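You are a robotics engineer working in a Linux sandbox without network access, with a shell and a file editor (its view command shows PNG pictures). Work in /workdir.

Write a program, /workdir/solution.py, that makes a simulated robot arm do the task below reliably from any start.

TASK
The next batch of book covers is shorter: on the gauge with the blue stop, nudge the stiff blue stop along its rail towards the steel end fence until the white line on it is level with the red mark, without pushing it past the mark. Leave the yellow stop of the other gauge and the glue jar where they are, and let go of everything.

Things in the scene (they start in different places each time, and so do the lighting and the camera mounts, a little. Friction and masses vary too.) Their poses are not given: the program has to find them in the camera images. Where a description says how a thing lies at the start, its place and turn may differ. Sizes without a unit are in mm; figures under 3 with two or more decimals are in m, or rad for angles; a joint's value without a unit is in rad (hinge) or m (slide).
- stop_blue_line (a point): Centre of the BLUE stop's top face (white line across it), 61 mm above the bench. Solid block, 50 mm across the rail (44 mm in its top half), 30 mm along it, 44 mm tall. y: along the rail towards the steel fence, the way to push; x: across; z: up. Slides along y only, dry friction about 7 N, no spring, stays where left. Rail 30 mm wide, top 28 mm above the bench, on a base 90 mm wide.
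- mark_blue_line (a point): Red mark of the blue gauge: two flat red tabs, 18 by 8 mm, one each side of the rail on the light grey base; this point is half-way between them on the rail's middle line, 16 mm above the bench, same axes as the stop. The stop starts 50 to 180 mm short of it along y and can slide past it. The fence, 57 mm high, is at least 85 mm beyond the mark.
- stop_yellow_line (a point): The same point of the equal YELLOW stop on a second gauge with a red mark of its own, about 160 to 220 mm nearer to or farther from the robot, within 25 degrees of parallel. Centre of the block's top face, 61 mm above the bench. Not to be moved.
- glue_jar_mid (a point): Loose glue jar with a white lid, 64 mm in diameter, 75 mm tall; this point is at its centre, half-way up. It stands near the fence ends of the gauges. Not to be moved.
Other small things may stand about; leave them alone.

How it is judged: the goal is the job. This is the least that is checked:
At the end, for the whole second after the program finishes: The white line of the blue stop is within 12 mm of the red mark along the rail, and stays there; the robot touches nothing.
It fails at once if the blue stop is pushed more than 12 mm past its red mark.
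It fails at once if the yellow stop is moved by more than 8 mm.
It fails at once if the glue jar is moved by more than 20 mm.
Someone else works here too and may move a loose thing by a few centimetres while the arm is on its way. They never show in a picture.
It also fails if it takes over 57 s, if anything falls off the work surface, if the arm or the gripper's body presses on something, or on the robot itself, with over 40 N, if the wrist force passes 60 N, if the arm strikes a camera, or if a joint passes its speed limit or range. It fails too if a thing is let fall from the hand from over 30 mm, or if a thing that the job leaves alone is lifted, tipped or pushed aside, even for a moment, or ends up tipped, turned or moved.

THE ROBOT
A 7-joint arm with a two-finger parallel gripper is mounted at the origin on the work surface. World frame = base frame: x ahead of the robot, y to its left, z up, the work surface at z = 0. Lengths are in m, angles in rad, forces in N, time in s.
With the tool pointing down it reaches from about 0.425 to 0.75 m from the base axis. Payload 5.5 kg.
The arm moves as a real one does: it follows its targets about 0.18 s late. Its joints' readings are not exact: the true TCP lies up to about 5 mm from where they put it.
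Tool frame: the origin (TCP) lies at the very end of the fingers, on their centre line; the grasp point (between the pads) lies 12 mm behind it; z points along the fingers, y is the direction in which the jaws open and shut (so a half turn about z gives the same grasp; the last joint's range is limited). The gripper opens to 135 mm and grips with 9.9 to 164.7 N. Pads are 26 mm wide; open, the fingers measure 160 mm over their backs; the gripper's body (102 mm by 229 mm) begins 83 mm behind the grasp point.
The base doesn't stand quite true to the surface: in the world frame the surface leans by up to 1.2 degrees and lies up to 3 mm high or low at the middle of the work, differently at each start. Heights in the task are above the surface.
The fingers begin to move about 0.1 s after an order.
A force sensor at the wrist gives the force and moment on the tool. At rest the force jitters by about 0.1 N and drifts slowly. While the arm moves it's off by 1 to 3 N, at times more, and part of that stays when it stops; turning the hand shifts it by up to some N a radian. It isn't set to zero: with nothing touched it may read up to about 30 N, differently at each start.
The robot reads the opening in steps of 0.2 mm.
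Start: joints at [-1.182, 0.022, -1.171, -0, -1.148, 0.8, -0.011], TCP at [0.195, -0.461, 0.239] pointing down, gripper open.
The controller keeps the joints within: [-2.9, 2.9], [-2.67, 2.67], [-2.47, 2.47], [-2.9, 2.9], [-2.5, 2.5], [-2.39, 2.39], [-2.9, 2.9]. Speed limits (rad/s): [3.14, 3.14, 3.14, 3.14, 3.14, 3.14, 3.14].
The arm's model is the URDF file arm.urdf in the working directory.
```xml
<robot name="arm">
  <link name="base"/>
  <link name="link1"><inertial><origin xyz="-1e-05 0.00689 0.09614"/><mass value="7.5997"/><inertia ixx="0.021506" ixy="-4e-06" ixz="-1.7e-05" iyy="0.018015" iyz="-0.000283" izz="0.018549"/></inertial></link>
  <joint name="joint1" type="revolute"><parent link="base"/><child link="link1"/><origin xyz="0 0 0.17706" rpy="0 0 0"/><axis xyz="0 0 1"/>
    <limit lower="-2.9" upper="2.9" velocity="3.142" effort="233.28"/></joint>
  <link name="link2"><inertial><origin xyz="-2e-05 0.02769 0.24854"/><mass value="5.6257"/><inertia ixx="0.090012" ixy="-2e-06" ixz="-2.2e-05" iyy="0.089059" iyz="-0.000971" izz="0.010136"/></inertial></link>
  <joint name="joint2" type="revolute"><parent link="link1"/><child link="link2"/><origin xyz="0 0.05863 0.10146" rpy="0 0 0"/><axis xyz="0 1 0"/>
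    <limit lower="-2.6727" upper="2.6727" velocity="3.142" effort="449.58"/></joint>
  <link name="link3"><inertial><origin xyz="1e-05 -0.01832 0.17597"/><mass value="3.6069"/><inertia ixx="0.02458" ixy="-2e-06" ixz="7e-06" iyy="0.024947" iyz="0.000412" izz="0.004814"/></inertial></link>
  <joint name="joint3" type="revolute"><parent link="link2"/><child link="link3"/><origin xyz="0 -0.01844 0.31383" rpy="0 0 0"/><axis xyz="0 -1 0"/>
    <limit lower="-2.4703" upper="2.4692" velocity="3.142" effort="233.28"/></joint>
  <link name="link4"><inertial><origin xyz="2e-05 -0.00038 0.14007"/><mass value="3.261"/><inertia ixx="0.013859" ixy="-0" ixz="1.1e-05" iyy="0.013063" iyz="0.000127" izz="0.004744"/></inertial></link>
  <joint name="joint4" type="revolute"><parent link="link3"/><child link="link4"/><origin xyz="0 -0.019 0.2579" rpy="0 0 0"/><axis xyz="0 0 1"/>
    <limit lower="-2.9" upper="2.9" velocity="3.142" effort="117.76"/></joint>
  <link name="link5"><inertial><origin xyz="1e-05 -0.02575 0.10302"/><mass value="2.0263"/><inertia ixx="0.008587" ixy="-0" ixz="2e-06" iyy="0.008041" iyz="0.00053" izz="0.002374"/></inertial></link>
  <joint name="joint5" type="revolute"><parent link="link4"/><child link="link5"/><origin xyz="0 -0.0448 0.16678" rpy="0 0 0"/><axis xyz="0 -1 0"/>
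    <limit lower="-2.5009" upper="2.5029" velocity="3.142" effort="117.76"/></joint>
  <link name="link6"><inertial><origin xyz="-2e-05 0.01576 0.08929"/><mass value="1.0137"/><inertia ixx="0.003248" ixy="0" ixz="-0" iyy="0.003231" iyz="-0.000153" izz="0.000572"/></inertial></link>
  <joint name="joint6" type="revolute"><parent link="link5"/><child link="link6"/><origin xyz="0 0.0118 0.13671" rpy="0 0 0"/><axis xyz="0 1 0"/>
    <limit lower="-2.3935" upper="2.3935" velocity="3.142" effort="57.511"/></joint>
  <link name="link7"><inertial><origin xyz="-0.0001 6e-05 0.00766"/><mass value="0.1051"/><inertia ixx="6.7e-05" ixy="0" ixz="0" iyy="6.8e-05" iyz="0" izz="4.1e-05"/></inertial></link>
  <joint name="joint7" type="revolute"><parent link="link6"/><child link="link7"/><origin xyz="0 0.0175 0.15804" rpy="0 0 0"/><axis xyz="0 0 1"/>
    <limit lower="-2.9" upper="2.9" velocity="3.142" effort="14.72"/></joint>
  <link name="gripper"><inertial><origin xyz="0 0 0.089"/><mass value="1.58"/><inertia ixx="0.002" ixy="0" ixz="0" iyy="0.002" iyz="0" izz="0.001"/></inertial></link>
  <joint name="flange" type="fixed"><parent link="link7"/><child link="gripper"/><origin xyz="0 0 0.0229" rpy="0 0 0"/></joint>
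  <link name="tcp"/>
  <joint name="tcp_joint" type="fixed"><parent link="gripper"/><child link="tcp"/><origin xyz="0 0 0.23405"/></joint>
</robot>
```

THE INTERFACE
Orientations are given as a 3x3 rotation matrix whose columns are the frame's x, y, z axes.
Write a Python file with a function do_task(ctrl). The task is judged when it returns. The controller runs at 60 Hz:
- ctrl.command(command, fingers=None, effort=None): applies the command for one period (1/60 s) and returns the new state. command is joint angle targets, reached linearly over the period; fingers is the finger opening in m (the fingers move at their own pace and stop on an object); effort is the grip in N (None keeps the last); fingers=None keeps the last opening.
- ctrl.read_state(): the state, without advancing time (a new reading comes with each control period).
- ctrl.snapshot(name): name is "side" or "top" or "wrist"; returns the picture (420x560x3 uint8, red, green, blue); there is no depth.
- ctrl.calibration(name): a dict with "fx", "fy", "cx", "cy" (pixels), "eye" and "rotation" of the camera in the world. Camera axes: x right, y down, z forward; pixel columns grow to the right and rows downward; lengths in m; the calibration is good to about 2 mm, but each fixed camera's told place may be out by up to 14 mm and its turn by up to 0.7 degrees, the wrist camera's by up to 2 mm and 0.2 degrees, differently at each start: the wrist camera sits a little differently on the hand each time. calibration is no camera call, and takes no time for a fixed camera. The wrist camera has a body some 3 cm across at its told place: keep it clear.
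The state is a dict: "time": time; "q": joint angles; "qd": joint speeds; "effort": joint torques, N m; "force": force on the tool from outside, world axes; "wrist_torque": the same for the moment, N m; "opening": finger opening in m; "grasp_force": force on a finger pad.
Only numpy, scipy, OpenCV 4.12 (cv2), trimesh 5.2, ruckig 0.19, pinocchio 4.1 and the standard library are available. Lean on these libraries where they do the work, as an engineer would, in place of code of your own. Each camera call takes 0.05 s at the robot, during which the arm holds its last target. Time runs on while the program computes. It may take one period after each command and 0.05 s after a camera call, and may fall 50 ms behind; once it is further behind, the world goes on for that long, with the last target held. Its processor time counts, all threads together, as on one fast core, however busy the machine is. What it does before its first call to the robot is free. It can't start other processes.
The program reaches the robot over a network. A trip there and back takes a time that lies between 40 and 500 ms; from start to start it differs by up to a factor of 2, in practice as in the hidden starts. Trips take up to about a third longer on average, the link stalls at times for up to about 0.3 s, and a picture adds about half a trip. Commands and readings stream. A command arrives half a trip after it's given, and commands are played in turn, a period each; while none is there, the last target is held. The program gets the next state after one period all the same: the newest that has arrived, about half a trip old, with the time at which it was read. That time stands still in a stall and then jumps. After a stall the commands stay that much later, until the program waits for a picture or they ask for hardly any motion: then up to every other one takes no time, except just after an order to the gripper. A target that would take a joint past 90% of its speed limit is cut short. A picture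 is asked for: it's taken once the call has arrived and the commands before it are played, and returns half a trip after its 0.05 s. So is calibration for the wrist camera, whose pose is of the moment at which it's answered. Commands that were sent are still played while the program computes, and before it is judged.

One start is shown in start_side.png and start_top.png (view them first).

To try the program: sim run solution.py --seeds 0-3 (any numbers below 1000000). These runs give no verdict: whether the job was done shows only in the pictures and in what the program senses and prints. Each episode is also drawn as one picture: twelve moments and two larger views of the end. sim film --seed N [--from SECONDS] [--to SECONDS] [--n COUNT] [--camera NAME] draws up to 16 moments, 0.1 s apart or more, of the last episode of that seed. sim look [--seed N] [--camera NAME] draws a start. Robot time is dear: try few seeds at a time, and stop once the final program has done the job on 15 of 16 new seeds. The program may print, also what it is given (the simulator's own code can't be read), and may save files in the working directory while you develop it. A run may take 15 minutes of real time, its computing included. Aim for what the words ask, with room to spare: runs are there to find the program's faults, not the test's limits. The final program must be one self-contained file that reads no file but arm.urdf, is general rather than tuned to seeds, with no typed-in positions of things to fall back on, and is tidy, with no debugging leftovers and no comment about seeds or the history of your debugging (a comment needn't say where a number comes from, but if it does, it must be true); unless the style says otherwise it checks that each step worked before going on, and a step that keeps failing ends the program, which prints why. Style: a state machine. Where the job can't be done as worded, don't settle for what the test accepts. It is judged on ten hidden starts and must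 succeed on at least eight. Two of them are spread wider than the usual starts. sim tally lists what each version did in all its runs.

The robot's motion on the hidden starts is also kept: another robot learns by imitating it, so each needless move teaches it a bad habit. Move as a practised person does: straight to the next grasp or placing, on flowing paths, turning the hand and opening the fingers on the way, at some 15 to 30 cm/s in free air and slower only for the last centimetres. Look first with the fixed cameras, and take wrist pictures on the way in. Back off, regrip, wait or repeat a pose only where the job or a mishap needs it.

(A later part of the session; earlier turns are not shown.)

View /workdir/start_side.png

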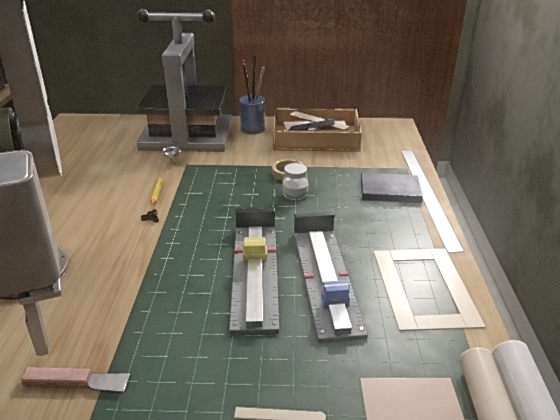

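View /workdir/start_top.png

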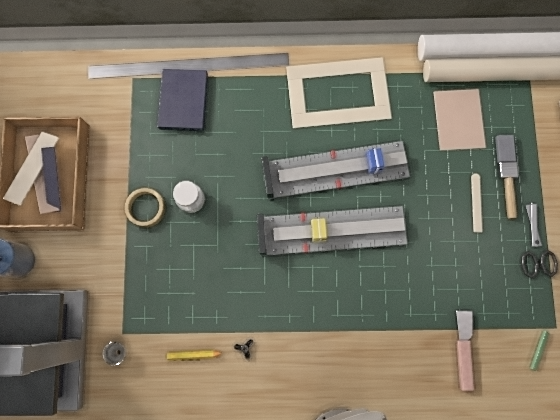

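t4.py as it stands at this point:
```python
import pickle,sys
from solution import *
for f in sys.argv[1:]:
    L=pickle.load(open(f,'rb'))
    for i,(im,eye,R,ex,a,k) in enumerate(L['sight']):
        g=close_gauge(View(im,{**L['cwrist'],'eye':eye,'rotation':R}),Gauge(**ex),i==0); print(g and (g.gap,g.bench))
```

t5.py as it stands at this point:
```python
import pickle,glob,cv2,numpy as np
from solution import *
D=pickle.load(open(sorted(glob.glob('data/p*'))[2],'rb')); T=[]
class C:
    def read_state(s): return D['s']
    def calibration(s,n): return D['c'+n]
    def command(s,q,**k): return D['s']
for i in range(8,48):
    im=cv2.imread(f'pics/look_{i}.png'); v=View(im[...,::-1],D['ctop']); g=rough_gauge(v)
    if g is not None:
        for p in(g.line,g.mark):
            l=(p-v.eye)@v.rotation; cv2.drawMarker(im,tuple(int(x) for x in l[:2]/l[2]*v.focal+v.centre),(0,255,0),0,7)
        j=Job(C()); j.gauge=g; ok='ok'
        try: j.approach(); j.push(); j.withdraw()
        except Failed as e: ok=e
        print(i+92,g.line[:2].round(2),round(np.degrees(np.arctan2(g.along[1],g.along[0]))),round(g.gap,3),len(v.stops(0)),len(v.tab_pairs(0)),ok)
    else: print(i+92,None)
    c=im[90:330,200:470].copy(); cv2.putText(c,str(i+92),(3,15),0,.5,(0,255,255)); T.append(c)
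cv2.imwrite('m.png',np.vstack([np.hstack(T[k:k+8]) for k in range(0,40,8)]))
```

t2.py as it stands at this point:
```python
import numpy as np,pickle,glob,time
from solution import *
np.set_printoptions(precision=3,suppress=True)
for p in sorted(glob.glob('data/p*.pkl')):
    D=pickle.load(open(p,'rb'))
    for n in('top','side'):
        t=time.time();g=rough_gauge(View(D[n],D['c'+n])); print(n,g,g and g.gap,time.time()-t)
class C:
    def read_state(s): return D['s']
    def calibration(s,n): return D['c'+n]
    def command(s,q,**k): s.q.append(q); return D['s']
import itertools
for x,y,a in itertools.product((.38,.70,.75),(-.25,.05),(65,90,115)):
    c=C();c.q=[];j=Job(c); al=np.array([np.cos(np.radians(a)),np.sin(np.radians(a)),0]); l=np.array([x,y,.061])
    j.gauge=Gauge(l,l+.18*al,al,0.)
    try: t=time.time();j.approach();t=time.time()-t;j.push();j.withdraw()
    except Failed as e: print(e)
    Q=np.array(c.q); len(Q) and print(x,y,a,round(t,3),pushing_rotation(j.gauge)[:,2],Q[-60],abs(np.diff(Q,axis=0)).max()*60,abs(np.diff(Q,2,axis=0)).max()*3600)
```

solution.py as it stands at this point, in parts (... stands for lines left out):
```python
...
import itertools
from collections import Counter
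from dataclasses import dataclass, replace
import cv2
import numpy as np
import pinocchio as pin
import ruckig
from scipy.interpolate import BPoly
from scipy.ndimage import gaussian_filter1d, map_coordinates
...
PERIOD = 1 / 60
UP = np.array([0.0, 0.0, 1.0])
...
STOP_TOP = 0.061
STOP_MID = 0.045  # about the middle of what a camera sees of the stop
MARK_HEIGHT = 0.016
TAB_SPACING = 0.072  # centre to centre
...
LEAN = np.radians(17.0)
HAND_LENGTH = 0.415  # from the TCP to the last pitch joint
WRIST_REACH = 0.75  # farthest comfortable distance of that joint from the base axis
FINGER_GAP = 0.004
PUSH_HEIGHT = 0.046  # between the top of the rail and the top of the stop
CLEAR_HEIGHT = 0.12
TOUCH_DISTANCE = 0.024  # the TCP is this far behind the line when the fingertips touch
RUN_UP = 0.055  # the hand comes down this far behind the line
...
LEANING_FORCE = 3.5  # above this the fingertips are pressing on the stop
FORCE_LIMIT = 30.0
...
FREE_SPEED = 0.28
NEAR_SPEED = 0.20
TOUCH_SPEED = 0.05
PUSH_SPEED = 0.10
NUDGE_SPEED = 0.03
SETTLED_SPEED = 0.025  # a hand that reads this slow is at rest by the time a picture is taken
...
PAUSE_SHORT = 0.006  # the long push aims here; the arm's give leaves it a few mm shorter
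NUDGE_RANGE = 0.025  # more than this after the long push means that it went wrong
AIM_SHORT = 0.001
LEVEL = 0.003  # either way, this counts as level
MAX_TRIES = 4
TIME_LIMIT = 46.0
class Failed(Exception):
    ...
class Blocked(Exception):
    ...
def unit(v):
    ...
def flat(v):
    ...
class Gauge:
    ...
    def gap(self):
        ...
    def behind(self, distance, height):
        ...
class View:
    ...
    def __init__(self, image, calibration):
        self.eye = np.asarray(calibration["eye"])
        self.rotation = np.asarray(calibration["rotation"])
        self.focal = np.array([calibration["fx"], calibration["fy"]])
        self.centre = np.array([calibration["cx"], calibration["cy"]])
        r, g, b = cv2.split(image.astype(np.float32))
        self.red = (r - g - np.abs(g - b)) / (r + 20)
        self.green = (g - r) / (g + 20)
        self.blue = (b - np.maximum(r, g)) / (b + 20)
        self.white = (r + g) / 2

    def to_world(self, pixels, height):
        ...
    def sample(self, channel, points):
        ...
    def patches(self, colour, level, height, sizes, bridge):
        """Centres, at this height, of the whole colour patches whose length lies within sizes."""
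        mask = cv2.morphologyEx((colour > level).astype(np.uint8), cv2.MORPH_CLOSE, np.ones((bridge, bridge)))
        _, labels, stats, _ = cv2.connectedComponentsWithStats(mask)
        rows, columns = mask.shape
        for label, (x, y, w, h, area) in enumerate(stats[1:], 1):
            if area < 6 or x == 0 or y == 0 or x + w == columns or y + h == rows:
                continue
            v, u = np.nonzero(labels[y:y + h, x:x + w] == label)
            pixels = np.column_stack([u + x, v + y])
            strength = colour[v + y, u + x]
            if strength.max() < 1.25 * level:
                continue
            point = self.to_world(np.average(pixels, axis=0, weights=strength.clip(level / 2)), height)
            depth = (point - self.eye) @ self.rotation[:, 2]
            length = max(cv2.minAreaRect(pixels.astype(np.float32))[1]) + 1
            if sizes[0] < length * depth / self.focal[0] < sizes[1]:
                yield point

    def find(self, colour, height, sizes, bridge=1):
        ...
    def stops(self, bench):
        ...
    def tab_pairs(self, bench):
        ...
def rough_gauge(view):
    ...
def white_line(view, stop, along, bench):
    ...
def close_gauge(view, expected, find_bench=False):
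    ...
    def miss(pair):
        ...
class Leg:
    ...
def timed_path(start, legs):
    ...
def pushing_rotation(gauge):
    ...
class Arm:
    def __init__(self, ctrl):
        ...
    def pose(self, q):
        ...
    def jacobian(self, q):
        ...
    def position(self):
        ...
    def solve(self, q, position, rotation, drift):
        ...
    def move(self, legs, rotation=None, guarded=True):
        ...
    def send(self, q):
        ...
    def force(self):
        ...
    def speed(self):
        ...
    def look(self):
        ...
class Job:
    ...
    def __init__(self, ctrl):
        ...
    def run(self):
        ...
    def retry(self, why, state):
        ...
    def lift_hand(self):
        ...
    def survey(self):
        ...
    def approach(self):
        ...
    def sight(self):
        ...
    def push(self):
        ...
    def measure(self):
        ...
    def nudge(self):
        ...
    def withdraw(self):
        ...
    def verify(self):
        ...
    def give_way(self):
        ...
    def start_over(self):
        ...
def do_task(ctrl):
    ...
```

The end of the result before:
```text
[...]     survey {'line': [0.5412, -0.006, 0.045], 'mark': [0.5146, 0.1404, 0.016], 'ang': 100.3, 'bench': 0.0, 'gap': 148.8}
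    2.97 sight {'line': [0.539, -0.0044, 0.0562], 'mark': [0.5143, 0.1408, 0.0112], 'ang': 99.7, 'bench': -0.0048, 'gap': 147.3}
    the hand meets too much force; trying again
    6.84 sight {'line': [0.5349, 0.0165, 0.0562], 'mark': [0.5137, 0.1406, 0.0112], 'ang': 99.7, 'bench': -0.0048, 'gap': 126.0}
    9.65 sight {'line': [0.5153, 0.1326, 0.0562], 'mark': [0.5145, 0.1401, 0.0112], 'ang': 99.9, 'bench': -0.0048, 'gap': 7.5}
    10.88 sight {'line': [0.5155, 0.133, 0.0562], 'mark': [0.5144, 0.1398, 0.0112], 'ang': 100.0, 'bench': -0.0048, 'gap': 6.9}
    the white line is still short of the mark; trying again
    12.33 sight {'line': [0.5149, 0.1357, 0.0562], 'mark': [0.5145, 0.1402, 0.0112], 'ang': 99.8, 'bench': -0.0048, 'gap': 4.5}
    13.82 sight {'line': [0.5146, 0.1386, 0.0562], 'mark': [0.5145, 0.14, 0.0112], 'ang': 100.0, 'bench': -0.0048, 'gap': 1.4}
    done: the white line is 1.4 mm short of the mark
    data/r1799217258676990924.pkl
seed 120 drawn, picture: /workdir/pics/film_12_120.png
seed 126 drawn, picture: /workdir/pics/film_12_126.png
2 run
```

```bash
cd /workdir; python3 -c "
import pickle,cv2,numpy as np
from solution import *
L=pickle.load(open('data/r1799217255739785484.pkl','rb'))
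im,eye,R,ex,a,k=L['sight'][1]
v=View(im,{**L['cwrist'],'eye':eye,'rotation':R})
for l in (.18,.1): print(list(v.patches(v.red,l,.015,(0,.1),1)))
print(v.tab_pairs(-.001))
for s in L['snap'][1:3]: print(s[2]['time'],s[2]['qd'])
c=np.vstack([im[90:260,200:370,::-1]]); r=np.clip(v.red[90:260,200:370]*600,0,255).astype(np.uint8)
cv2.imwrite('m.png',cv2.resize(np.hstack([c,np.dstack([r]*3)]),None,fx=5,fy=5,interpolation=cv2.INTER_CUBIC))"
```

View /workdir/m.png

```text
[array([ 0.3787341 , -0.13174703,  0.015     ]), array([ 0.45315891, -0.12217255,  0.015     ]), array([ 0.45036596, -0.12902449,  0.015     ])]
[array([ 0.37885762, -0.13177708,  0.015     ]), array([ 0.45031429, -0.12841625,  0.015     ])]
[(array([ 0.3787341 , -0.13174703,  0.015     ]), array([ 0.45315891, -0.12217255,  0.015     ]))]
2.4333 [ 0.00346733  0.00538926  0.00776381  0.00563237  0.00127395 -0.00261338
  0.00186013]
5.7917 [-0.00442919  0.01745041  0.00577915 -0.00230713  0.02109808 -0.00074207
 -0.00656243]
```

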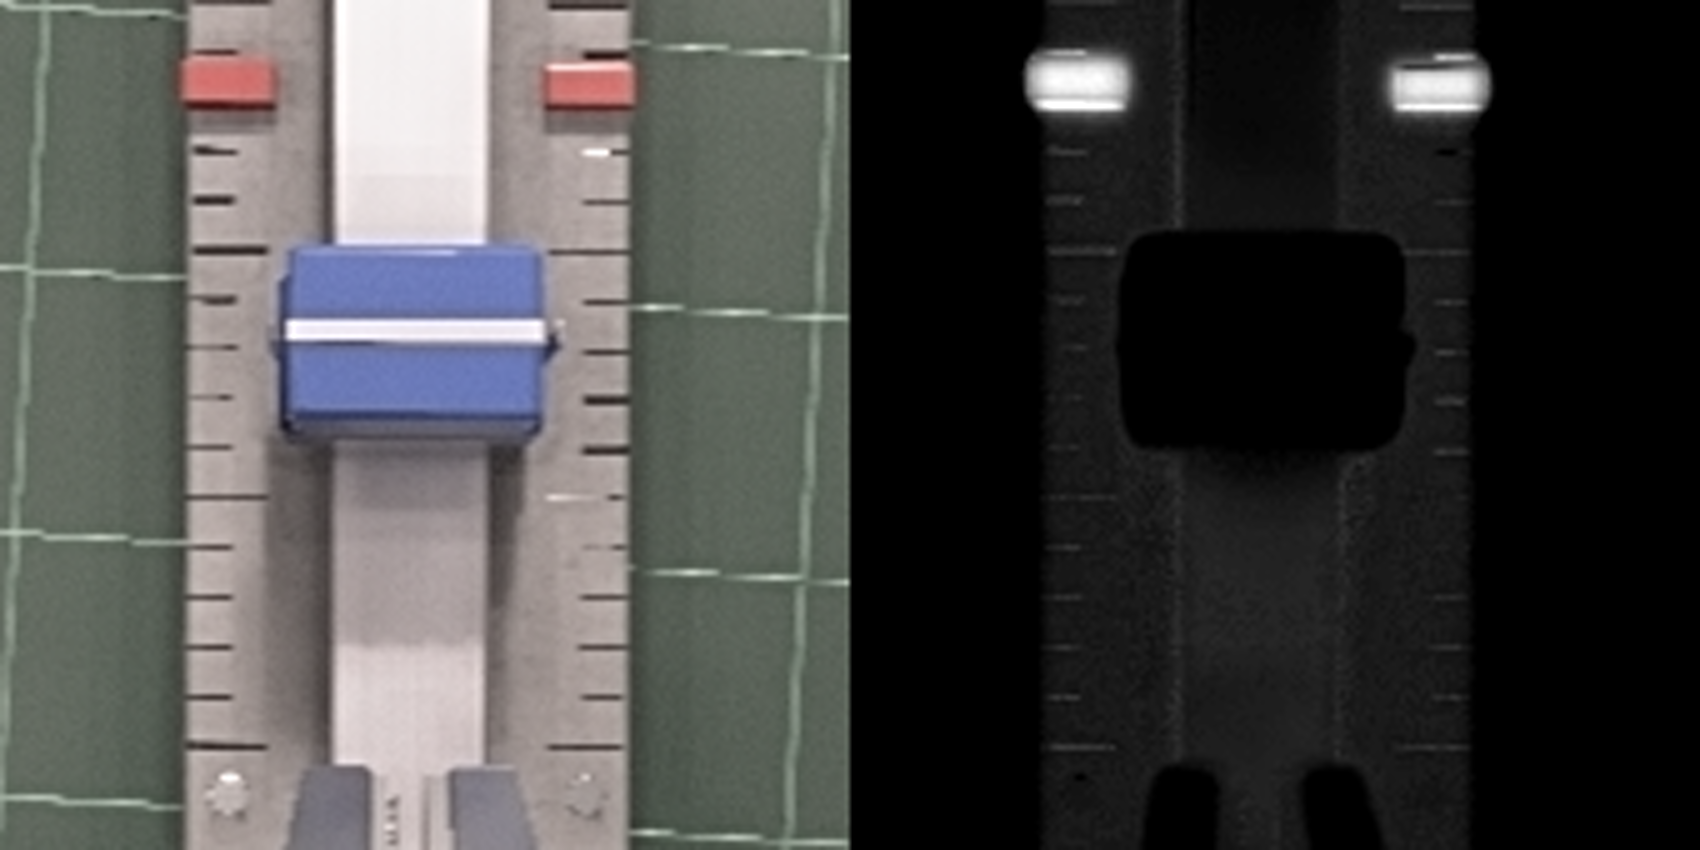

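```bash
cd /workdir; python3 t4.py data/r* > before.txt; python3 - <<'E'
s=open('solution.py').read()
def rep(a,b):
    global s
    assert s.count(a)==1,a
    s=s.replace(a,b)
rep('''        self.red = (r - g - np.abs(g - b)) / (r + 20)
''','''        # Colour bleeds into the dark scale ticks, so redness is taken against smoothed brightness.
        self.red = (r - g - np.abs(g - b)) / (cv2.GaussianBlur(r, (0, 0), 2.0) + 20)
''')
rep('''whose length lies within sizes."""''','''whose length is within sizes, largest first."""''')
rep('''        for label, (x, y, w, h, area) in enumerate(stats[1:], 1):
''','''        for label in 1 + np.argsort(-stats[1:, cv2.CC_STAT_AREA]):
            x, y, w, h, area = stats[label]
''')
open('solution.py','w').write(s)
E
python3 t4.py data/r* > after.txt; paste before.txt after.txt | sed 's/np.float64//g' | sed -E 's/([0-9]\.[0-9]{4})[0-9]+/\1/g'; python3 t5.py | awk '{print $NF}' | sort | uniq -c; python3 t2.py | head -8; cat solution.py
```

```text
(0.0586, (-0.0064))	(0.0587, (-0.0053))
(0.0094, (-0.0087))	(0.0094, (-0.0087))
(-6.8563e-05, (-0.0087))	(0.0001, (-0.0087))
(0.0828, (-0.0018))	(0.0829, (-0.0012))
(0.0085, (-0.0041))	(0.0087, (-0.0041))
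(-0.0016, (-0.0041))	(-0.0014, (-0.0041))
(0.1318, (-0.0024))	(0.1316, (-0.0015))
(0.0073, (-0.0047))	(0.0073, (-0.0047))
(0.0016, (-0.0047))	(0.0015, (-0.0047))
(0.1692, (-0.0039))	(0.1688, (-0.0016))
(0.0060, (-0.0066))	(0.0063, (-0.0066))
(0.0013, (-0.0066))	(0.0016, (-0.0066))
(0.0830, (-0.0010))	(0.0831, (-0.0007))
(0.0590, (-0.0010))	(0.0561, (-0.0010))
(0.0063, (-0.0010))	(0.0066, (-0.0010))
(0.0062, (-0.0010))	(0.0063, (-0.0010))
(0.0049, (-0.0010))	(0.0050, (-0.0010))
(0.0016, (-0.0010))	(0.0019, (-0.0010))
(0.1472, (-0.0047))	(0.1472, (-0.0041))
(0.1259, (-0.0047))	(0.1261, (-0.0047))
(0.0075, (-0.0047))	(0.0077, (-0.0047))
(0.0068, (-0.0047))	(0.0071, (-0.0047))
(0.0045, (-0.0047))	(0.0046, (-0.0047))
(0.0014, (-0.0047))	(0.0015, (-0.0047))
     40 ok
top Gauge(line=array([ 0.544, -0.156,  0.045]), mark=array([ 0.521, -0.021,  0.016]), along=array([-0.165,  0.986,  0.   ]), bench=0.0) 0.13677361499642632 0.01751565933227539
side Gauge(line=array([ 0.558, -0.194,  0.045]), mark=array([ 0.536, -0.056,  0.016]), along=array([-0.157,  0.988,  0.   ]), bench=0.0) 0.1393922509436672 0.01570916175842285
top Gauge(line=array([ 0.47 , -0.069,  0.045]), mark=array([0.488, 0.045, 0.016]), along=array([0.16 , 0.987, 0.   ]), bench=0.0) 0.11484237036586589 0.013547420501708984
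side Gauge(line=array([ 0.471, -0.077,  0.045]), mark=array([0.487, 0.047, 0.016]), along=array([0.132, 0.991, 0.   ]), bench=0.0) 0.12519915627840483 0.017998218536376953
top Gauge(line=array([ 0.681, -0.056,  0.045]), mark=array([0.68 , 0.028, 0.016]), along=array([-0.021,  1.   ,  0.   ]), bench=0.0) 0.0844248045486021 0.014714717864990234
side Gauge(line=array([ 0.683, -0.066,  0.045]), mark=array([0.682, 0.026, 0.016]), along=array([-0.012,  1.   ,  0.   ]), bench=0.0) 0.09180968204368417 0.015758514404296875
top Gauge(line=array([ 0.558, -0.014,  0.045]), mark=array([0.587, 0.141, 0.016]), along=array([0.187, 0.982, 0.   ]), bench=0.0) 0.15803737151080868 0.01495218276977539
side Gauge(line=array([ 0.546, -0.03 ,  0.045]), mark=array([0.573, 0.141, 0.016]), along=array([0.157, 0.988, 0.   ]), bench=0.0) 0.17291390676222143 0.016134262084960938
"""Nudge the blue stop along its rail until its white line is level with the red mark.

The shut fingertips push on the stop's back face. The hand leans back a little, so that the
wrist camera looks straight down on the white line and the red tabs together.

    survey -> approach -> sight -> push -> measure -> nudge -> withdraw -> verify

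A step that goes wrong leads back to an earlier state; one that keeps going wrong ends the job.
"""
import itertools
from collections import Counter
from dataclasses import dataclass, replace

import cv2
import numpy as np
import pinocchio as pin
import ruckig
from scipy.interpolate import BPoly
from scipy.ndimage import gaussian_filter1d, map_coordinates

cv2.setNumThreads(1)

PERIOD = 1 / 60
UP = np.array([0.0, 0.0, 1.0])

# The gauge (m); heights are above the bench.
STOP_TOP = 0.061
STOP_MID = 0.045  # about the middle of what a camera sees of the stop
MARK_HEIGHT = 0.016
TAB_SPACING = 0.072  # centre to centre

# The hand (m, rad).
LEAN = np.radians(17.0)
HAND_LENGTH = 0.415  # from the TCP to the last pitch joint
WRIST_REACH = 0.75  # farthest comfortable distance of that joint from the base axis
FINGER_GAP = 0.004
PUSH_HEIGHT = 0.046  # between the top of the rail and the top of the stop
CLEAR_HEIGHT = 0.12
TOUCH_DISTANCE = 0.024  # the TCP is this far behind the line when the fingertips touch
RUN_UP = 0.055  # the hand comes down this far behind the line

# Forces (N).
LEANING_FORCE = 3.5  # above this the fingertips are pressing on the stop
FORCE_LIMIT = 30.0

# Speeds (m/s).
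FREE_SPEED = 0.28
NEAR_SPEED = 0.20
TOUCH_SPEED = 0.05
PUSH_SPEED = 0.10
NUDGE_SPEED = 0.03
SETTLED_SPEED = 0.025  # a hand that reads this slow is at rest by the time a picture is taken

# How far the line is short of the mark (m).
PAUSE_SHORT = 0.006  # the long push aims here; the arm's give leaves it a few mm shorter
NUDGE_RANGE = 0.025  # more than this after the long push means that it went wrong
AIM_SHORT = 0.001
LEVEL = 0.003  # either way, this counts as level

MAX_TRIES = 4
TIME_LIMIT = 46.0


class Failed(Exception):
    """The job cannot be finished; the message says why."""


class Blocked(Exception):
    """The hand met more force than the stop's friction explains."""


def unit(v):
    return v / np.linalg.norm(v)


def flat(v):
    return np.array([v[0], v[1], 0.0])


# ---------------------------------------------------------------- vision

@dataclass
class Gauge:
    line: np.ndarray  # centre of the stop's white line
    mark: np.ndarray  # half-way between the red tabs
    along: np.ndarray  # level unit vector towards the fence
    bench: float  # height of the bench under the gauge

    @property
    def gap(self):
        return float((self.mark - self.line) @ self.along)

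    def behind(self, distance, height):
        """The point over the rail this far behind the white line and above the bench."""
        return flat(self.line) - distance * self.along + (self.bench + height) * UP


class View:
    """A picture, its colour maps and the camera that took it."""

    def __init__(self, image, calibration):
        self.eye = np.asarray(calibration["eye"])
        self.rotation = np.asarray(calibration["rotation"])
        self.focal = np.array([calibration["fx"], calibration["fy"]])
        self.centre = np.array([calibration["cx"], calibration["cy"]])
        r, g, b = cv2.split(image.astype(np.float32))
        # Colour bleeds into the dark scale ticks, so redness is taken against smoothed brightness.
        self.red = (r - g - np.abs(g - b)) / (cv2.GaussianBlur(r, (0, 0), 2.0) + 20)
        self.green = (g - r) / (g + 20)
        self.blue = (b - np.maximum(r, g)) / (b + 20)
        self.white = (r + g) / 2

    def to_world(self, pixels, height):
        xy = (np.asarray(pixels) - self.centre) / self.focal
        rays = np.concatenate([xy, np.ones_like(xy[..., :1])], axis=-1) @ self.rotation.T
        return self.eye + rays * (height - self.eye[2]) / rays[..., 2:]

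    def sample(self, channel, points):
        local = (points - self.eye) @ self.rotation
        pixels = local[..., :2] / local[..., 2:] * self.focal + self.centre
        return map_coordinates(channel, [pixels[..., 1], pixels[..., 0]], order=1, mode="nearest")

    def patches(self, colour, level, height, sizes, bridge):
        """Centres, at this height, of the whole colour patches whose length is within sizes, largest first."""
        mask = cv2.morphologyEx((colour > level).astype(np.uint8), cv2.MORPH_CLOSE, np.ones((bridge, bridge)))
        _, labels, stats, _ = cv2.connectedComponentsWithStats(mask)
        rows, columns = mask.shape
        for label in 1 + np.argsort(-stats[1:, cv2.CC_STAT_AREA]):
            x, y, w, h, area = stats[label]
            if area < 6 or x == 0 or y == 0 or x + w == columns or y + h == rows:
                continue
            v, u = np.nonzero(labels[y:y + h, x:x + w] == label)
            pixels = np.column_stack([u + x, v + y])
            strength = colour[v + y, u + x]
            if strength.max() < 1.25 * level:
                continue
            point = self.to_world(np.average(pixels, axis=0, weights=strength.clip(level / 2)), height)
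            depth = (point - self.eye) @ self.rotation[:, 2]
            length = max(cv2.minAreaRect(pixels.astype(np.float32))[1]) + 1
            if sizes[0] < length * depth / self.focal[0] < sizes[1]:
                yield point

    def find(self, colour, height, sizes, bridge=1):
        """The strongly coloured patches, and those that glare has made pale."""
        found = []
        for level in (0.18, 0.10):
            for point in self.patches(colour, level, height, sizes, bridge):
                if all(np.linalg.norm(point - other) > sizes[1] / 2 for other in found):
                    found.append(point)
        return found

    def stops(self, bench):
        return self.find(self.blue, bench + STOP_MID, (0.035, 0.085), bridge=7)

    def tab_pairs(self, bench):
        tabs = self.find(self.red, bench + MARK_HEIGHT, (0.007, 0.032))
        return [(a, b) for a, b in itertools.combinations(tabs, 2)
                if abs(np.linalg.norm(a - b) - TAB_SPACING) < 0.010]


def rough_gauge(view):
    """The blue gauge, roughly, from a fixed camera: a blue block facing a pair of red tabs."""
    candidates = []
    for stop, (a, b) in itertools.product(view.stops(0.0), view.tab_pairs(0.0)):
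        mark = (a + b) / 2
        gap = np.linalg.norm(flat(mark - stop))
        along = unit(flat(mark - stop))
        skew = abs(along @ unit(a - b))
        if not 0.03 < gap < 0.22 or skew > 0.25:
            continue
        # One tab of each gauge can pass for a pair, but then the mat shows between them.
        strip = a + np.linspace(0, 1, 15)[:, None, None] * (b - a) \
            + np.linspace(-0.02, 0.04, 13)[:, None] * along
        mat = np.mean(view.sample(view.green, strip) > 0.08)
        # The steel fence faces the tabs too and can look faintly blue.
        blueness = view.sample(view.blue, stop + np.linspace(-0.01, 0.01, 5)[:, None] * along).max()
        if mat < 0.2:
            candidates.append((skew + 2 * mat - 3 * blueness, Gauge(stop, mark, along, 0.0)))
    return min(candidates, key=lambda c: c[0])[1] if candidates else None


def white_line(view, stop, along, bench):
    """Centre of the white line on the blue stop near this point: a bright ridge, blue on both sides."""
    across = np.cross(along, UP)
    centre = flat(stop) + (bench + STOP_TOP) * UP
    offsets, step = np.linspace(-0.040, 0.040, 161, retstep=True)
    grid = centre + offsets[:, None, None] * along + offsets[:, None] * across
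    middle = np.abs(offsets) < 0.012
    blueness = view.sample(view.blue, grid)
    blue = blueness > max(0.06, 0.4 * np.percentile(blueness, 95))
    blue_row = blue[:, middle].mean(axis=1) > 0.5
    bright = gaussian_filter1d(view.sample(view.white, grid[:, middle]).mean(axis=1), 1.0)
    side = round(0.007 / step)
    ridge = bright - np.maximum(np.roll(bright, side), np.roll(bright, -side))
    ridge *= np.roll(blue_row, side) & np.roll(blue_row, -side) & (np.abs(offsets) < 0.030)
    peak = int(np.argmax(ridge))
    if ridge[peak] < 15:
        return None
    near = slice(peak - side, peak + side + 1)
    forward = np.average(offsets[near], weights=(ridge[near] - ridge[peak] / 2).clip(0))
    sideways = offsets[np.nonzero(blue[[peak - side, peak + side]])[1]].mean()
    return centre + forward * along + sideways * across


def close_gauge(view, expected, find_bench=False):
    """The blue gauge, exactly, from the wrist camera, given about where it is.

    With find_bench, the bench's height is taken from how far apart the tabs appear.
    """
    def miss(pair):
        return np.linalg.norm(flat((pair[0] + pair[1]) / 2 - expected.mark))

    stops = view.stops(expected.bench) + [expected.line]
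    for a, b in sorted(view.tab_pairs(expected.bench), key=miss):
        mark, across, bench = (a + b) / 2, unit(a - b), expected.bench
        if miss((a, b)) > 0.08 or abs(across @ expected.along) > 0.2:
            continue
        along = np.cross(UP, across)
        along *= np.sign(along @ expected.along)
        if find_bench:
            mark = view.eye + (mark - view.eye) * TAB_SPACING / np.linalg.norm(a - b)
            bench = mark[2] - MARK_HEIGHT
        for stop in stops:
            line = white_line(view, stop, along, bench) if abs((stop - mark) @ across) < 0.02 else None
            if line is not None and abs(bench) < 0.02:
                # From afar, the stop gives the rail's direction better than the two tabs do.
                far = (mark - line) @ along > TAB_SPACING
                return Gauge(line, mark, unit(flat(mark - line)) if far else along, bench)
    return None


# ---------------------------------------------------------------- motion

@dataclass
class Leg:
    """A Bezier curve that starts where the last leg ended."""
    points: list
    speed: float
    end_speed: float = 0.0


def timed_path(start, legs):
    """TCP positions, one a period, along the legs with bounded acceleration and jerk."""
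    positions, speed, clock = [], 0.0, PERIOD
    for leg in legs:
        curve = BPoly(np.array([start, *leg.points])[:, None], [0, 1])
        knots = np.linspace(0, 1, 200)
        arc = np.append(0, np.linalg.norm(np.diff(curve(knots), axis=0), axis=1).cumsum())
        request = ruckig.InputParameter(1)
        request.current_position, request.current_velocity = [0.0], [speed]
        request.target_position, request.target_velocity = [arc[-1]], [leg.end_speed]
        request.max_velocity, request.max_acceleration, request.max_jerk = [leg.speed], [0.8], [6.0]
        profile = ruckig.Trajectory(1)
        ruckig.Ruckig(1).calculate(request, profile)
        times = np.arange(clock, profile.duration, PERIOD)
        positions.extend(curve(np.interp([profile.at_time(t)[0][0] for t in times], arc, knots)))
        clock += len(times) * PERIOD - profile.duration
        start, speed = leg.points[-1], leg.end_speed
    return positions + [start]


def pushing_rotation(gauge):
    """The hand's turn for pushing: camera ahead, fingertips leading, tipped outwards if far out."""
    z = np.sin(LEAN) * gauge.along - np.cos(LEAN) * UP
    x = np.cos(LEAN) * gauge.along + np.sin(LEAN) * UP
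    wrist = max(np.linalg.norm(flat(tip - HAND_LENGTH * z)) for tip in (gauge.behind(RUN_UP, 0), gauge.mark))
    roll = np.clip((wrist - WRIST_REACH) / HAND_LENGTH, 0.0, 0.2)
    axis = gauge.along * np.sign(np.cross(gauge.along, z) @ flat(gauge.line))
    return pin.exp3(roll * axis) @ np.column_stack([x, np.cross(z, x), z])


class Arm:
    def __init__(self, ctrl):
        self.ctrl = ctrl
        self.model = pin.buildModelFromUrdf("arm.urdf")
        self.data = self.model.createData()
        self.tcp = self.model.getFrameId("tcp")
        self.state = ctrl.read_state()
        self.q = np.array(self.state["q"])
        self.rest_posture = self.q.copy()
        self.free_force = np.array(self.state["force"])
        self.lens = ctrl.calibration("wrist")
        camera = pin.SE3(np.asarray(self.lens["rotation"]), np.asarray(self.lens["eye"]))
        self.mount = self.pose(self.q).actInv(camera)

    def pose(self, q):
        pin.framesForwardKinematics(self.model, self.data, np.asarray(q))
        return self.data.oMf[self.tcp].copy()

    def jacobian(self, q):
        return pin.computeFrameJacobian(self.model, self.data, np.asarray(q), self.tcp, pin.LOCAL_WORLD_ALIGNED)

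    @property
    def position(self):
        return self.pose(self.q).translation.copy()

    def solve(self, q, position, rotation, drift):
        """Joint angles near q for this TCP pose; the spare joint drifts towards the rest posture."""
        for _ in range(8):
            pose = self.pose(q)
            error = np.append(position - pose.translation, pin.log3(rotation @ pose.rotation.T))
            if np.abs(error).max() < 1e-5:
                break
            jacobian = self.jacobian(q)
            pull, drift = drift * (self.rest_posture - q), 0.0
            damped = jacobian @ jacobian.T + 1e-5 * np.eye(6)
            q = q + pull + jacobian.T @ np.linalg.solve(damped, error - jacobian @ pull)
        in_range = np.all(np.abs(q) < self.model.upperPositionLimit - 0.05)
        if np.abs(error).max() > 1e-3 or not in_range:
            raise Failed(f"the hand cannot reach {np.round(position, 3)}")
        return q

    def move(self, legs, rotation=None, guarded=True):
        """Follow the legs with the fingers shut, turning the hand during the first one."""
        start = self.pose(self.q)
        turn = np.zeros(3) if rotation is None else pin.log3(rotation @ start.rotation.T)
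        path = timed_path(start.translation.copy(), legs)
        steps = np.linalg.norm(np.diff([start.translation, *path], axis=0), axis=1)
        turning_length = max(np.linalg.norm(legs[0].points[-1] - start.translation), 0.02)
        shares = np.minimum(steps.cumsum() / turning_length, 1.0)
        targets = [self.q]
        for position, step, share in zip(path, steps, shares):
            turned = pin.exp3(share ** 2 * (3 - 2 * share) * turn) @ start.rotation
            targets.append(self.solve(targets[-1], position, turned, 2 * step))
        if np.any(np.abs(np.diff(targets, axis=0)) > 0.8 * PERIOD * self.model.velocityLimit):
            raise Failed("the path is too fast for the joints")
        for q in targets[1:]:
            self.send(q)
            if guarded and np.linalg.norm(self.force) > FORCE_LIMIT:
                raise Blocked

    def send(self, q):
        self.q = q
        self.state = self.ctrl.command(q, fingers=FINGER_GAP, effort=20.0)

    @property
    def force(self):
        return self.state["force"] - self.free_force

    @property
    def speed(self):
        return np.linalg.norm(self.jacobian(self.state["q"])[:3] @ self.state["qd"])

    def look(self):
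        """A wrist picture, once the arm has caught up with its target."""
        for held in range(1, 90):
            self.send(self.q)
            if held >= 12 and self.speed < SETTLED_SPEED:
                break
        image = self.ctrl.snapshot("wrist")
        self.state = self.ctrl.read_state()
        camera = self.pose(self.state["q"]) * self.mount
        return View(image, {**self.lens, "eye": camera.translation.copy(), "rotation": camera.rotation.copy()})


# ---------------------------------------------------------------- the job

class Job:
    """Each state is a method that does its step and returns the next state."""

    def __init__(self, ctrl):
        self.ctrl = ctrl
        self.arm = Arm(ctrl)
        self.gauge = None  # as last seen
        self.extra_height = 0.0
        self.hand_down = False
        self.has_pushed = False  # from then on the stop may hide part of the tabs
        self.setbacks = Counter()

    def run(self):
        state = self.survey
        try:
            while state is not None:
                if self.arm.state["time"] > TIME_LIMIT:
                    raise Failed("out of time")
                try:
                    state = state()
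                except Blocked:
                    state = self.give_way
        except Failed as why:
            print(f"stopped: {why}")
            if self.hand_down:
                self.lift_hand()

    def retry(self, why, state):
        self.setbacks[why] += 1
        if self.setbacks[why] >= MAX_TRIES:
            raise Failed(why)
        print(f"{why}; trying again")
        return state

    def lift_hand(self):
        back = self.arm.position - 0.02 * self.gauge.along
        above = flat(back) + max(self.gauge.bench + CLEAR_HEIGHT, back[2]) * UP
        self.arm.move([Leg([back, above], NEAR_SPEED)], guarded=False)
        self.hand_down = False

    def survey(self):
        for name in ("top", "side"):
            self.gauge = rough_gauge(View(self.ctrl.snapshot(name), self.ctrl.calibration(name)))
            if self.gauge is not None:
                return self.approach
        return self.retry("the fixed cameras do not show the blue gauge", self.survey)

    def approach(self):
        """Go over the back of the stop, just high enough to have the mark in the picture too."""
        height = max(CLEAR_HEIGHT, 1.7 * self.gauge.gap - 0.10) + self.extra_height
        self.arm.move([Leg([self.gauge.behind(RUN_UP, height)], FREE_SPEED)], pushing_rotation(self.gauge))
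        return self.sight

    def sight(self):
        seen = close_gauge(self.arm.look(), self.gauge, find_bench=not self.has_pushed)
        if seen is None:
            self.extra_height += 0.04
            return self.retry("the wrist camera does not show the stop and its mark", self.approach)
        self.gauge = seen
        self.arm.free_force = np.array(self.arm.state["force"])
        return self.push if seen.gap > LEVEL else self.verify

    def push(self):
        """Sweep down behind the stop and on along the rail, to a little short of the mark."""
        gauge = self.gauge
        corner = gauge.behind(RUN_UP, PUSH_HEIGHT)
        before_touch = gauge.behind(TOUCH_DISTANCE + 0.010, PUSH_HEIGHT)
        end = gauge.behind(TOUCH_DISTANCE + PAUSE_SHORT - gauge.gap, PUSH_HEIGHT)
        self.hand_down = self.has_pushed = True
        self.arm.move([Leg([corner + 0.03 * UP, corner, before_touch], NEAR_SPEED, TOUCH_SPEED),
                       Leg([end], PUSH_SPEED)], pushing_rotation(gauge))
        return self.measure

    def measure(self):
        """Read what is left to go, with the fingertips still on the stop."""
        at_fingertips = replace(self.gauge, line=self.arm.position + TOUCH_DISTANCE * self.gauge.along)
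        seen = close_gauge(self.arm.look(), at_fingertips)
        if seen is None or seen.gap > NUDGE_RANGE:
            return self.retry("the stop is not seen near its mark after the push", self.start_over)
        self.gauge = replace(seen, along=self.gauge.along)
        return self.nudge if self.gauge.gap > 2 * AIM_SHORT else self.withdraw

    def nudge(self):
        """Once the arm is bent against the friction, the stop goes as far as the target does."""
        leaning = -self.arm.force @ self.gauge.along > LEANING_FORCE
        travel = self.gauge.gap - AIM_SHORT
        self.arm.move([Leg([self.arm.position + travel * self.gauge.along], NUDGE_SPEED)])
        return self.withdraw if leaning else self.measure

    def withdraw(self):
        self.lift_hand()
        return self.verify

    def verify(self):
        seen = close_gauge(self.arm.look(), self.gauge)
        if seen is None:
            return self.retry("the result cannot be seen", self.start_over)
        self.gauge = seen
        if seen.gap < -LEVEL:
            raise Failed(f"the white line is {-1000 * seen.gap:.1f} mm past the mark")
        if seen.gap > LEVEL:
            return self.retry("the white line is still short of the mark", self.push)
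        side = "short of" if seen.gap >= 0 else "past"
        print(f"done: the white line is {1000 * abs(seen.gap):.1f} mm {side} the mark")
        return None

    def give_way(self):
        """Take the target back to where the hand really is."""
        reached = self.arm.pose(self.arm.state["q"]).translation.copy()
        self.arm.move([Leg([reached], FREE_SPEED)], guarded=False)
        return self.retry("the hand meets too much force", self.start_over)

    def start_over(self):
        if self.hand_down:
            self.lift_hand()
        else:
            self.extra_height += 0.04
        return self.approach


def do_task(ctrl):
    Job(ctrl).run()
```

```bash
cd /workdir; sim run solution.py --seeds 500-507 | grep -v drawn
```

```text
seed 500: ran (8.47 s, 0.05 s of it while the program computed)
  peaks (forces smoothed over 0.04 s; joint_speed as a share of its limit): {'wrist_N': 11.02, 'joint_speed': 0.23}
  printed:
    done: the white line is 0.5 mm short of the mark
seed 501: ran (8.43 s)
  peaks (forces smoothed over 0.04 s; joint_speed as a share of its limit): {'wrist_N': 12.4, 'joint_speed': 0.25}
  printed:
    done: the white line is 1.8 mm short of the mark
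seed 502: ran (9.02 s)
  peaks (forces smoothed over 0.04 s; joint_speed as a share of its limit): {'wrist_N': 10.84, 'joint_speed': 0.22}
  printed:
    done: the white line is 1.7 mm short of the mark
seed 503: ran (8.62 s, 0.05 s of it while the program computed)
  peaks (forces smoothed over 0.04 s; joint_speed as a share of its limit): {'wrist_N': 11.69, 'joint_speed': 0.23}
  printed:
    done: the white line is 1.4 mm short of the mark
seed 504: ran (8.93 s)
  peaks (forces smoothed over 0.04 s; joint_speed as a share of its limit): {'wrist_N': 10.64, 'joint_speed': 0.21}
  printed:
    done: the white line is 1.8 mm short of the mark
seed 505: ran (8.81 s, 0.1 s of it while the program computed)
  peaks (forces smoothed over 0.04 s; joint_speed as a share of its limit): {'wrist_N': 11.57, 'joint_speed': 0.2}
  printed:
    done: the white line is 1.1 mm short of the mark
seed 506: ran (8.37 s, 0.11 s of it while the program computed)
  peaks (forces smoothed over 0.04 s; joint_speed as a share of its limit): {'wrist_N': 11.39, 'joint_speed': 0.26}
  printed:
    done: the white line is 1.3 mm short of the mark
seed 507: ran (8.59 s)
  peaks (forces smoothed over 0.04 s; joint_speed as a share of its limit): {'wrist_N': 11.56, 'joint_speed': 0.25}
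  printed:
    done: the white line is 1.0 mm short of the mark
8 run
```

```bash
cd /workdir; sim run solution.py --seeds 508-515 | grep -v drawn; python3 -c "
import cv2,glob,numpy as np
T=[]
for s in range(500,516):
    f=glob.glob(f'pics/film_*_{s}.png')
    if not f: continue
    im=cv2.imread(f[-1]); c=im[675:1030,100:520].copy(); cv2.putText(c,str(s),(3,20),0,.7,(0,255,255),2); T.append(c)
print(len(T))
while len(T)%4: T.append(0*T[0])
cv2.imwrite('m.png',np.vstack([np.hstack(T[k:k+4]) for k in range(0,len(T),4)]))"; sim tally; ls pics | grep _51
```

View /workdir/m.png

```text
seed 508: ran (8.49 s)
  peaks (forces smoothed over 0.04 s; joint_speed as a share of its limit): {'wrist_N': 12.21, 'joint_speed': 0.25}
  printed:
    done: the white line is 1.0 mm short of the mark
seed 509: ran (8.84 s)
  peaks (forces smoothed over 0.04 s; joint_speed as a share of its limit): {'wrist_N': 10.74, 'joint_speed': 0.22}
  printed:
    done: the white line is 1.9 mm short of the mark
seed 510: ran (7.96 s)
  peaks (forces smoothed over 0.04 s; joint_speed as a share of its limit): {'wrist_N': 12.26, 'joint_speed': 0.26}
  printed:
    done: the white line is 1.3 mm short of the mark
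seed 511: ran (8.78 s, 0.06 s of it while the program computed)
  peaks (forces smoothed over 0.04 s; joint_speed as a share of its limit): {'wrist_N': 12.23, 'joint_speed': 0.21}
  printed:
    done: the white line is 2.1 mm short of the mark
seed 512: ran (8.46 s)
  peaks (forces smoothed over 0.04 s; joint_speed as a share of its limit): {'wrist_N': 12.34, 'joint_speed': 0.26}
  printed:
    done: the white line is 1.2 mm short of the mark
seed 513: ran (9.16 s, 0.07 s of it while the program computed)
  peaks (forces smoothed over 0.04 s; joint_speed as a share of its limit): {'wrist_N': 12.23, 'joint_speed': 0.23}
  printed:
    done: the white line is 1.3 mm short of the mark
seed 514: ran (9.09 s)
  peaks (forces smoothed over 0.04 s; joint_speed as a share of its limit): {'wrist_N': 12.24, 'joint_speed': 0.26}
  printed:
    done: the white line is 1.1 mm short of the mark
seed 515: ran (8.72 s)
  peaks (forces smoothed over 0.04 s; joint_speed as a share of its limit): {'wrist_N': 11.81, 'joint_speed': 0.2}
  printed:
    done: the white line is 1.5 mm short of the mark
8 run
16
version 1, probe.py: 4 runs, on seeds 0-3; peak wrist force 0 N, highest fall 0 mm, largest shift of a thing to be left alone 0 mm
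version 2, dev.py: 2 runs, on seeds 0-1; peak wrist force 13 N, highest fall 0 mm, largest shift of a thing to be left alone 0 mm
version 3, dev.py: 4 runs, on seeds 102-103,120,132; peak wrist force 12 N, highest fall 0 mm, largest shift of a thing to be left alone 0 mm
version 4, dev.py: 2 runs, on seeds 120,126; peak wrist force 12 N, highest fall 0 mm, largest shift of a thing to be left alone 0 mm
version 5, solution.py as it stands: 16 runs, on seeds 500-515; peak wrist force 12 N, highest fall 0 mm, largest shift of a thing to be left alone 0 mm
film_28_510.png
film_28_511.png
film_28_512.png
film_28_513.png
film_28_514.png
film_28_515.png
```

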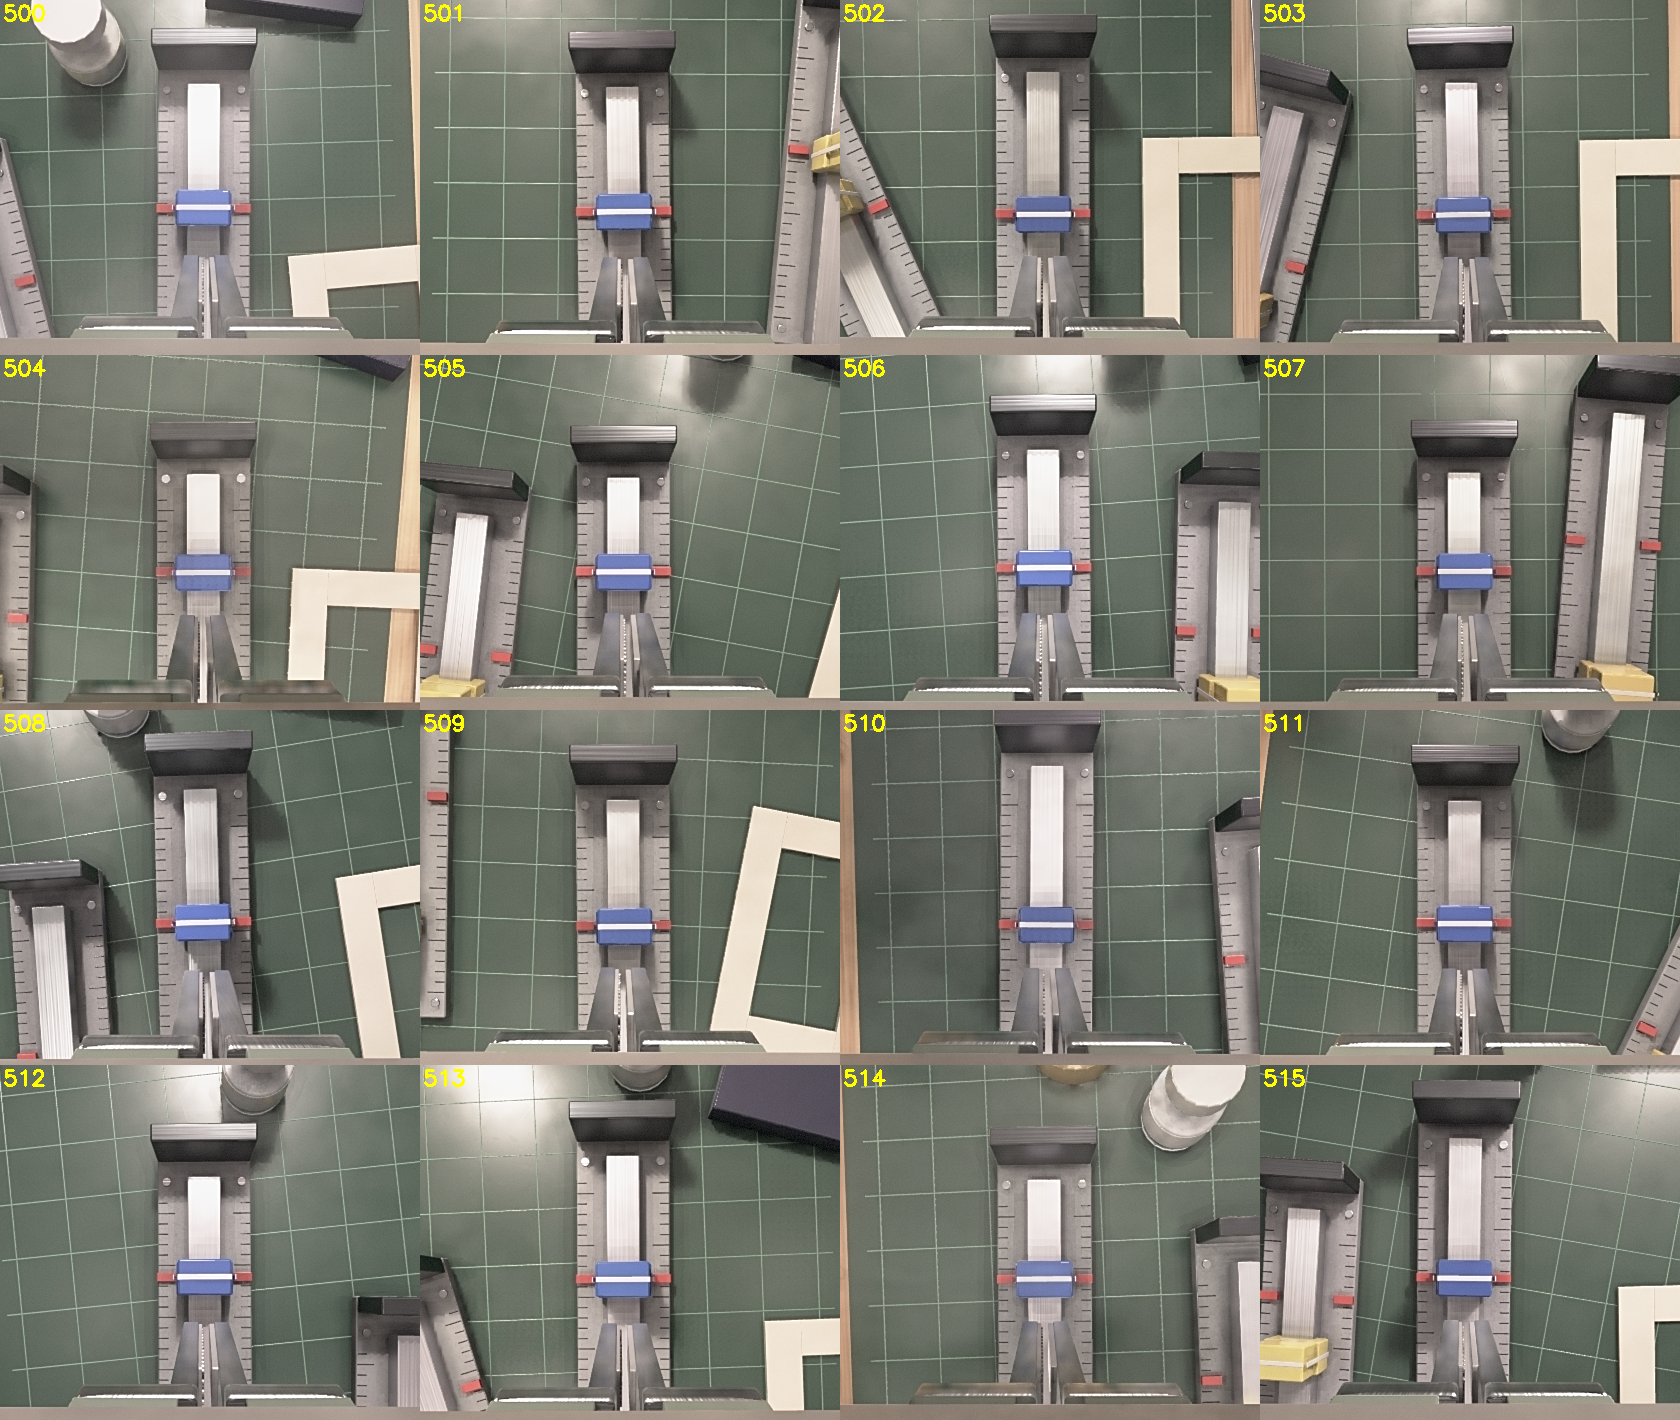

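```bash
cd /workdir; rm -rf data dev.py devtail.py probe.py kin.py show.py tr.py t[1-5].py before.txt after.txt m.png __pycache__; ls
```

```text
arm.urdf
pics
solution.py
start_side.png
start_top.png
```

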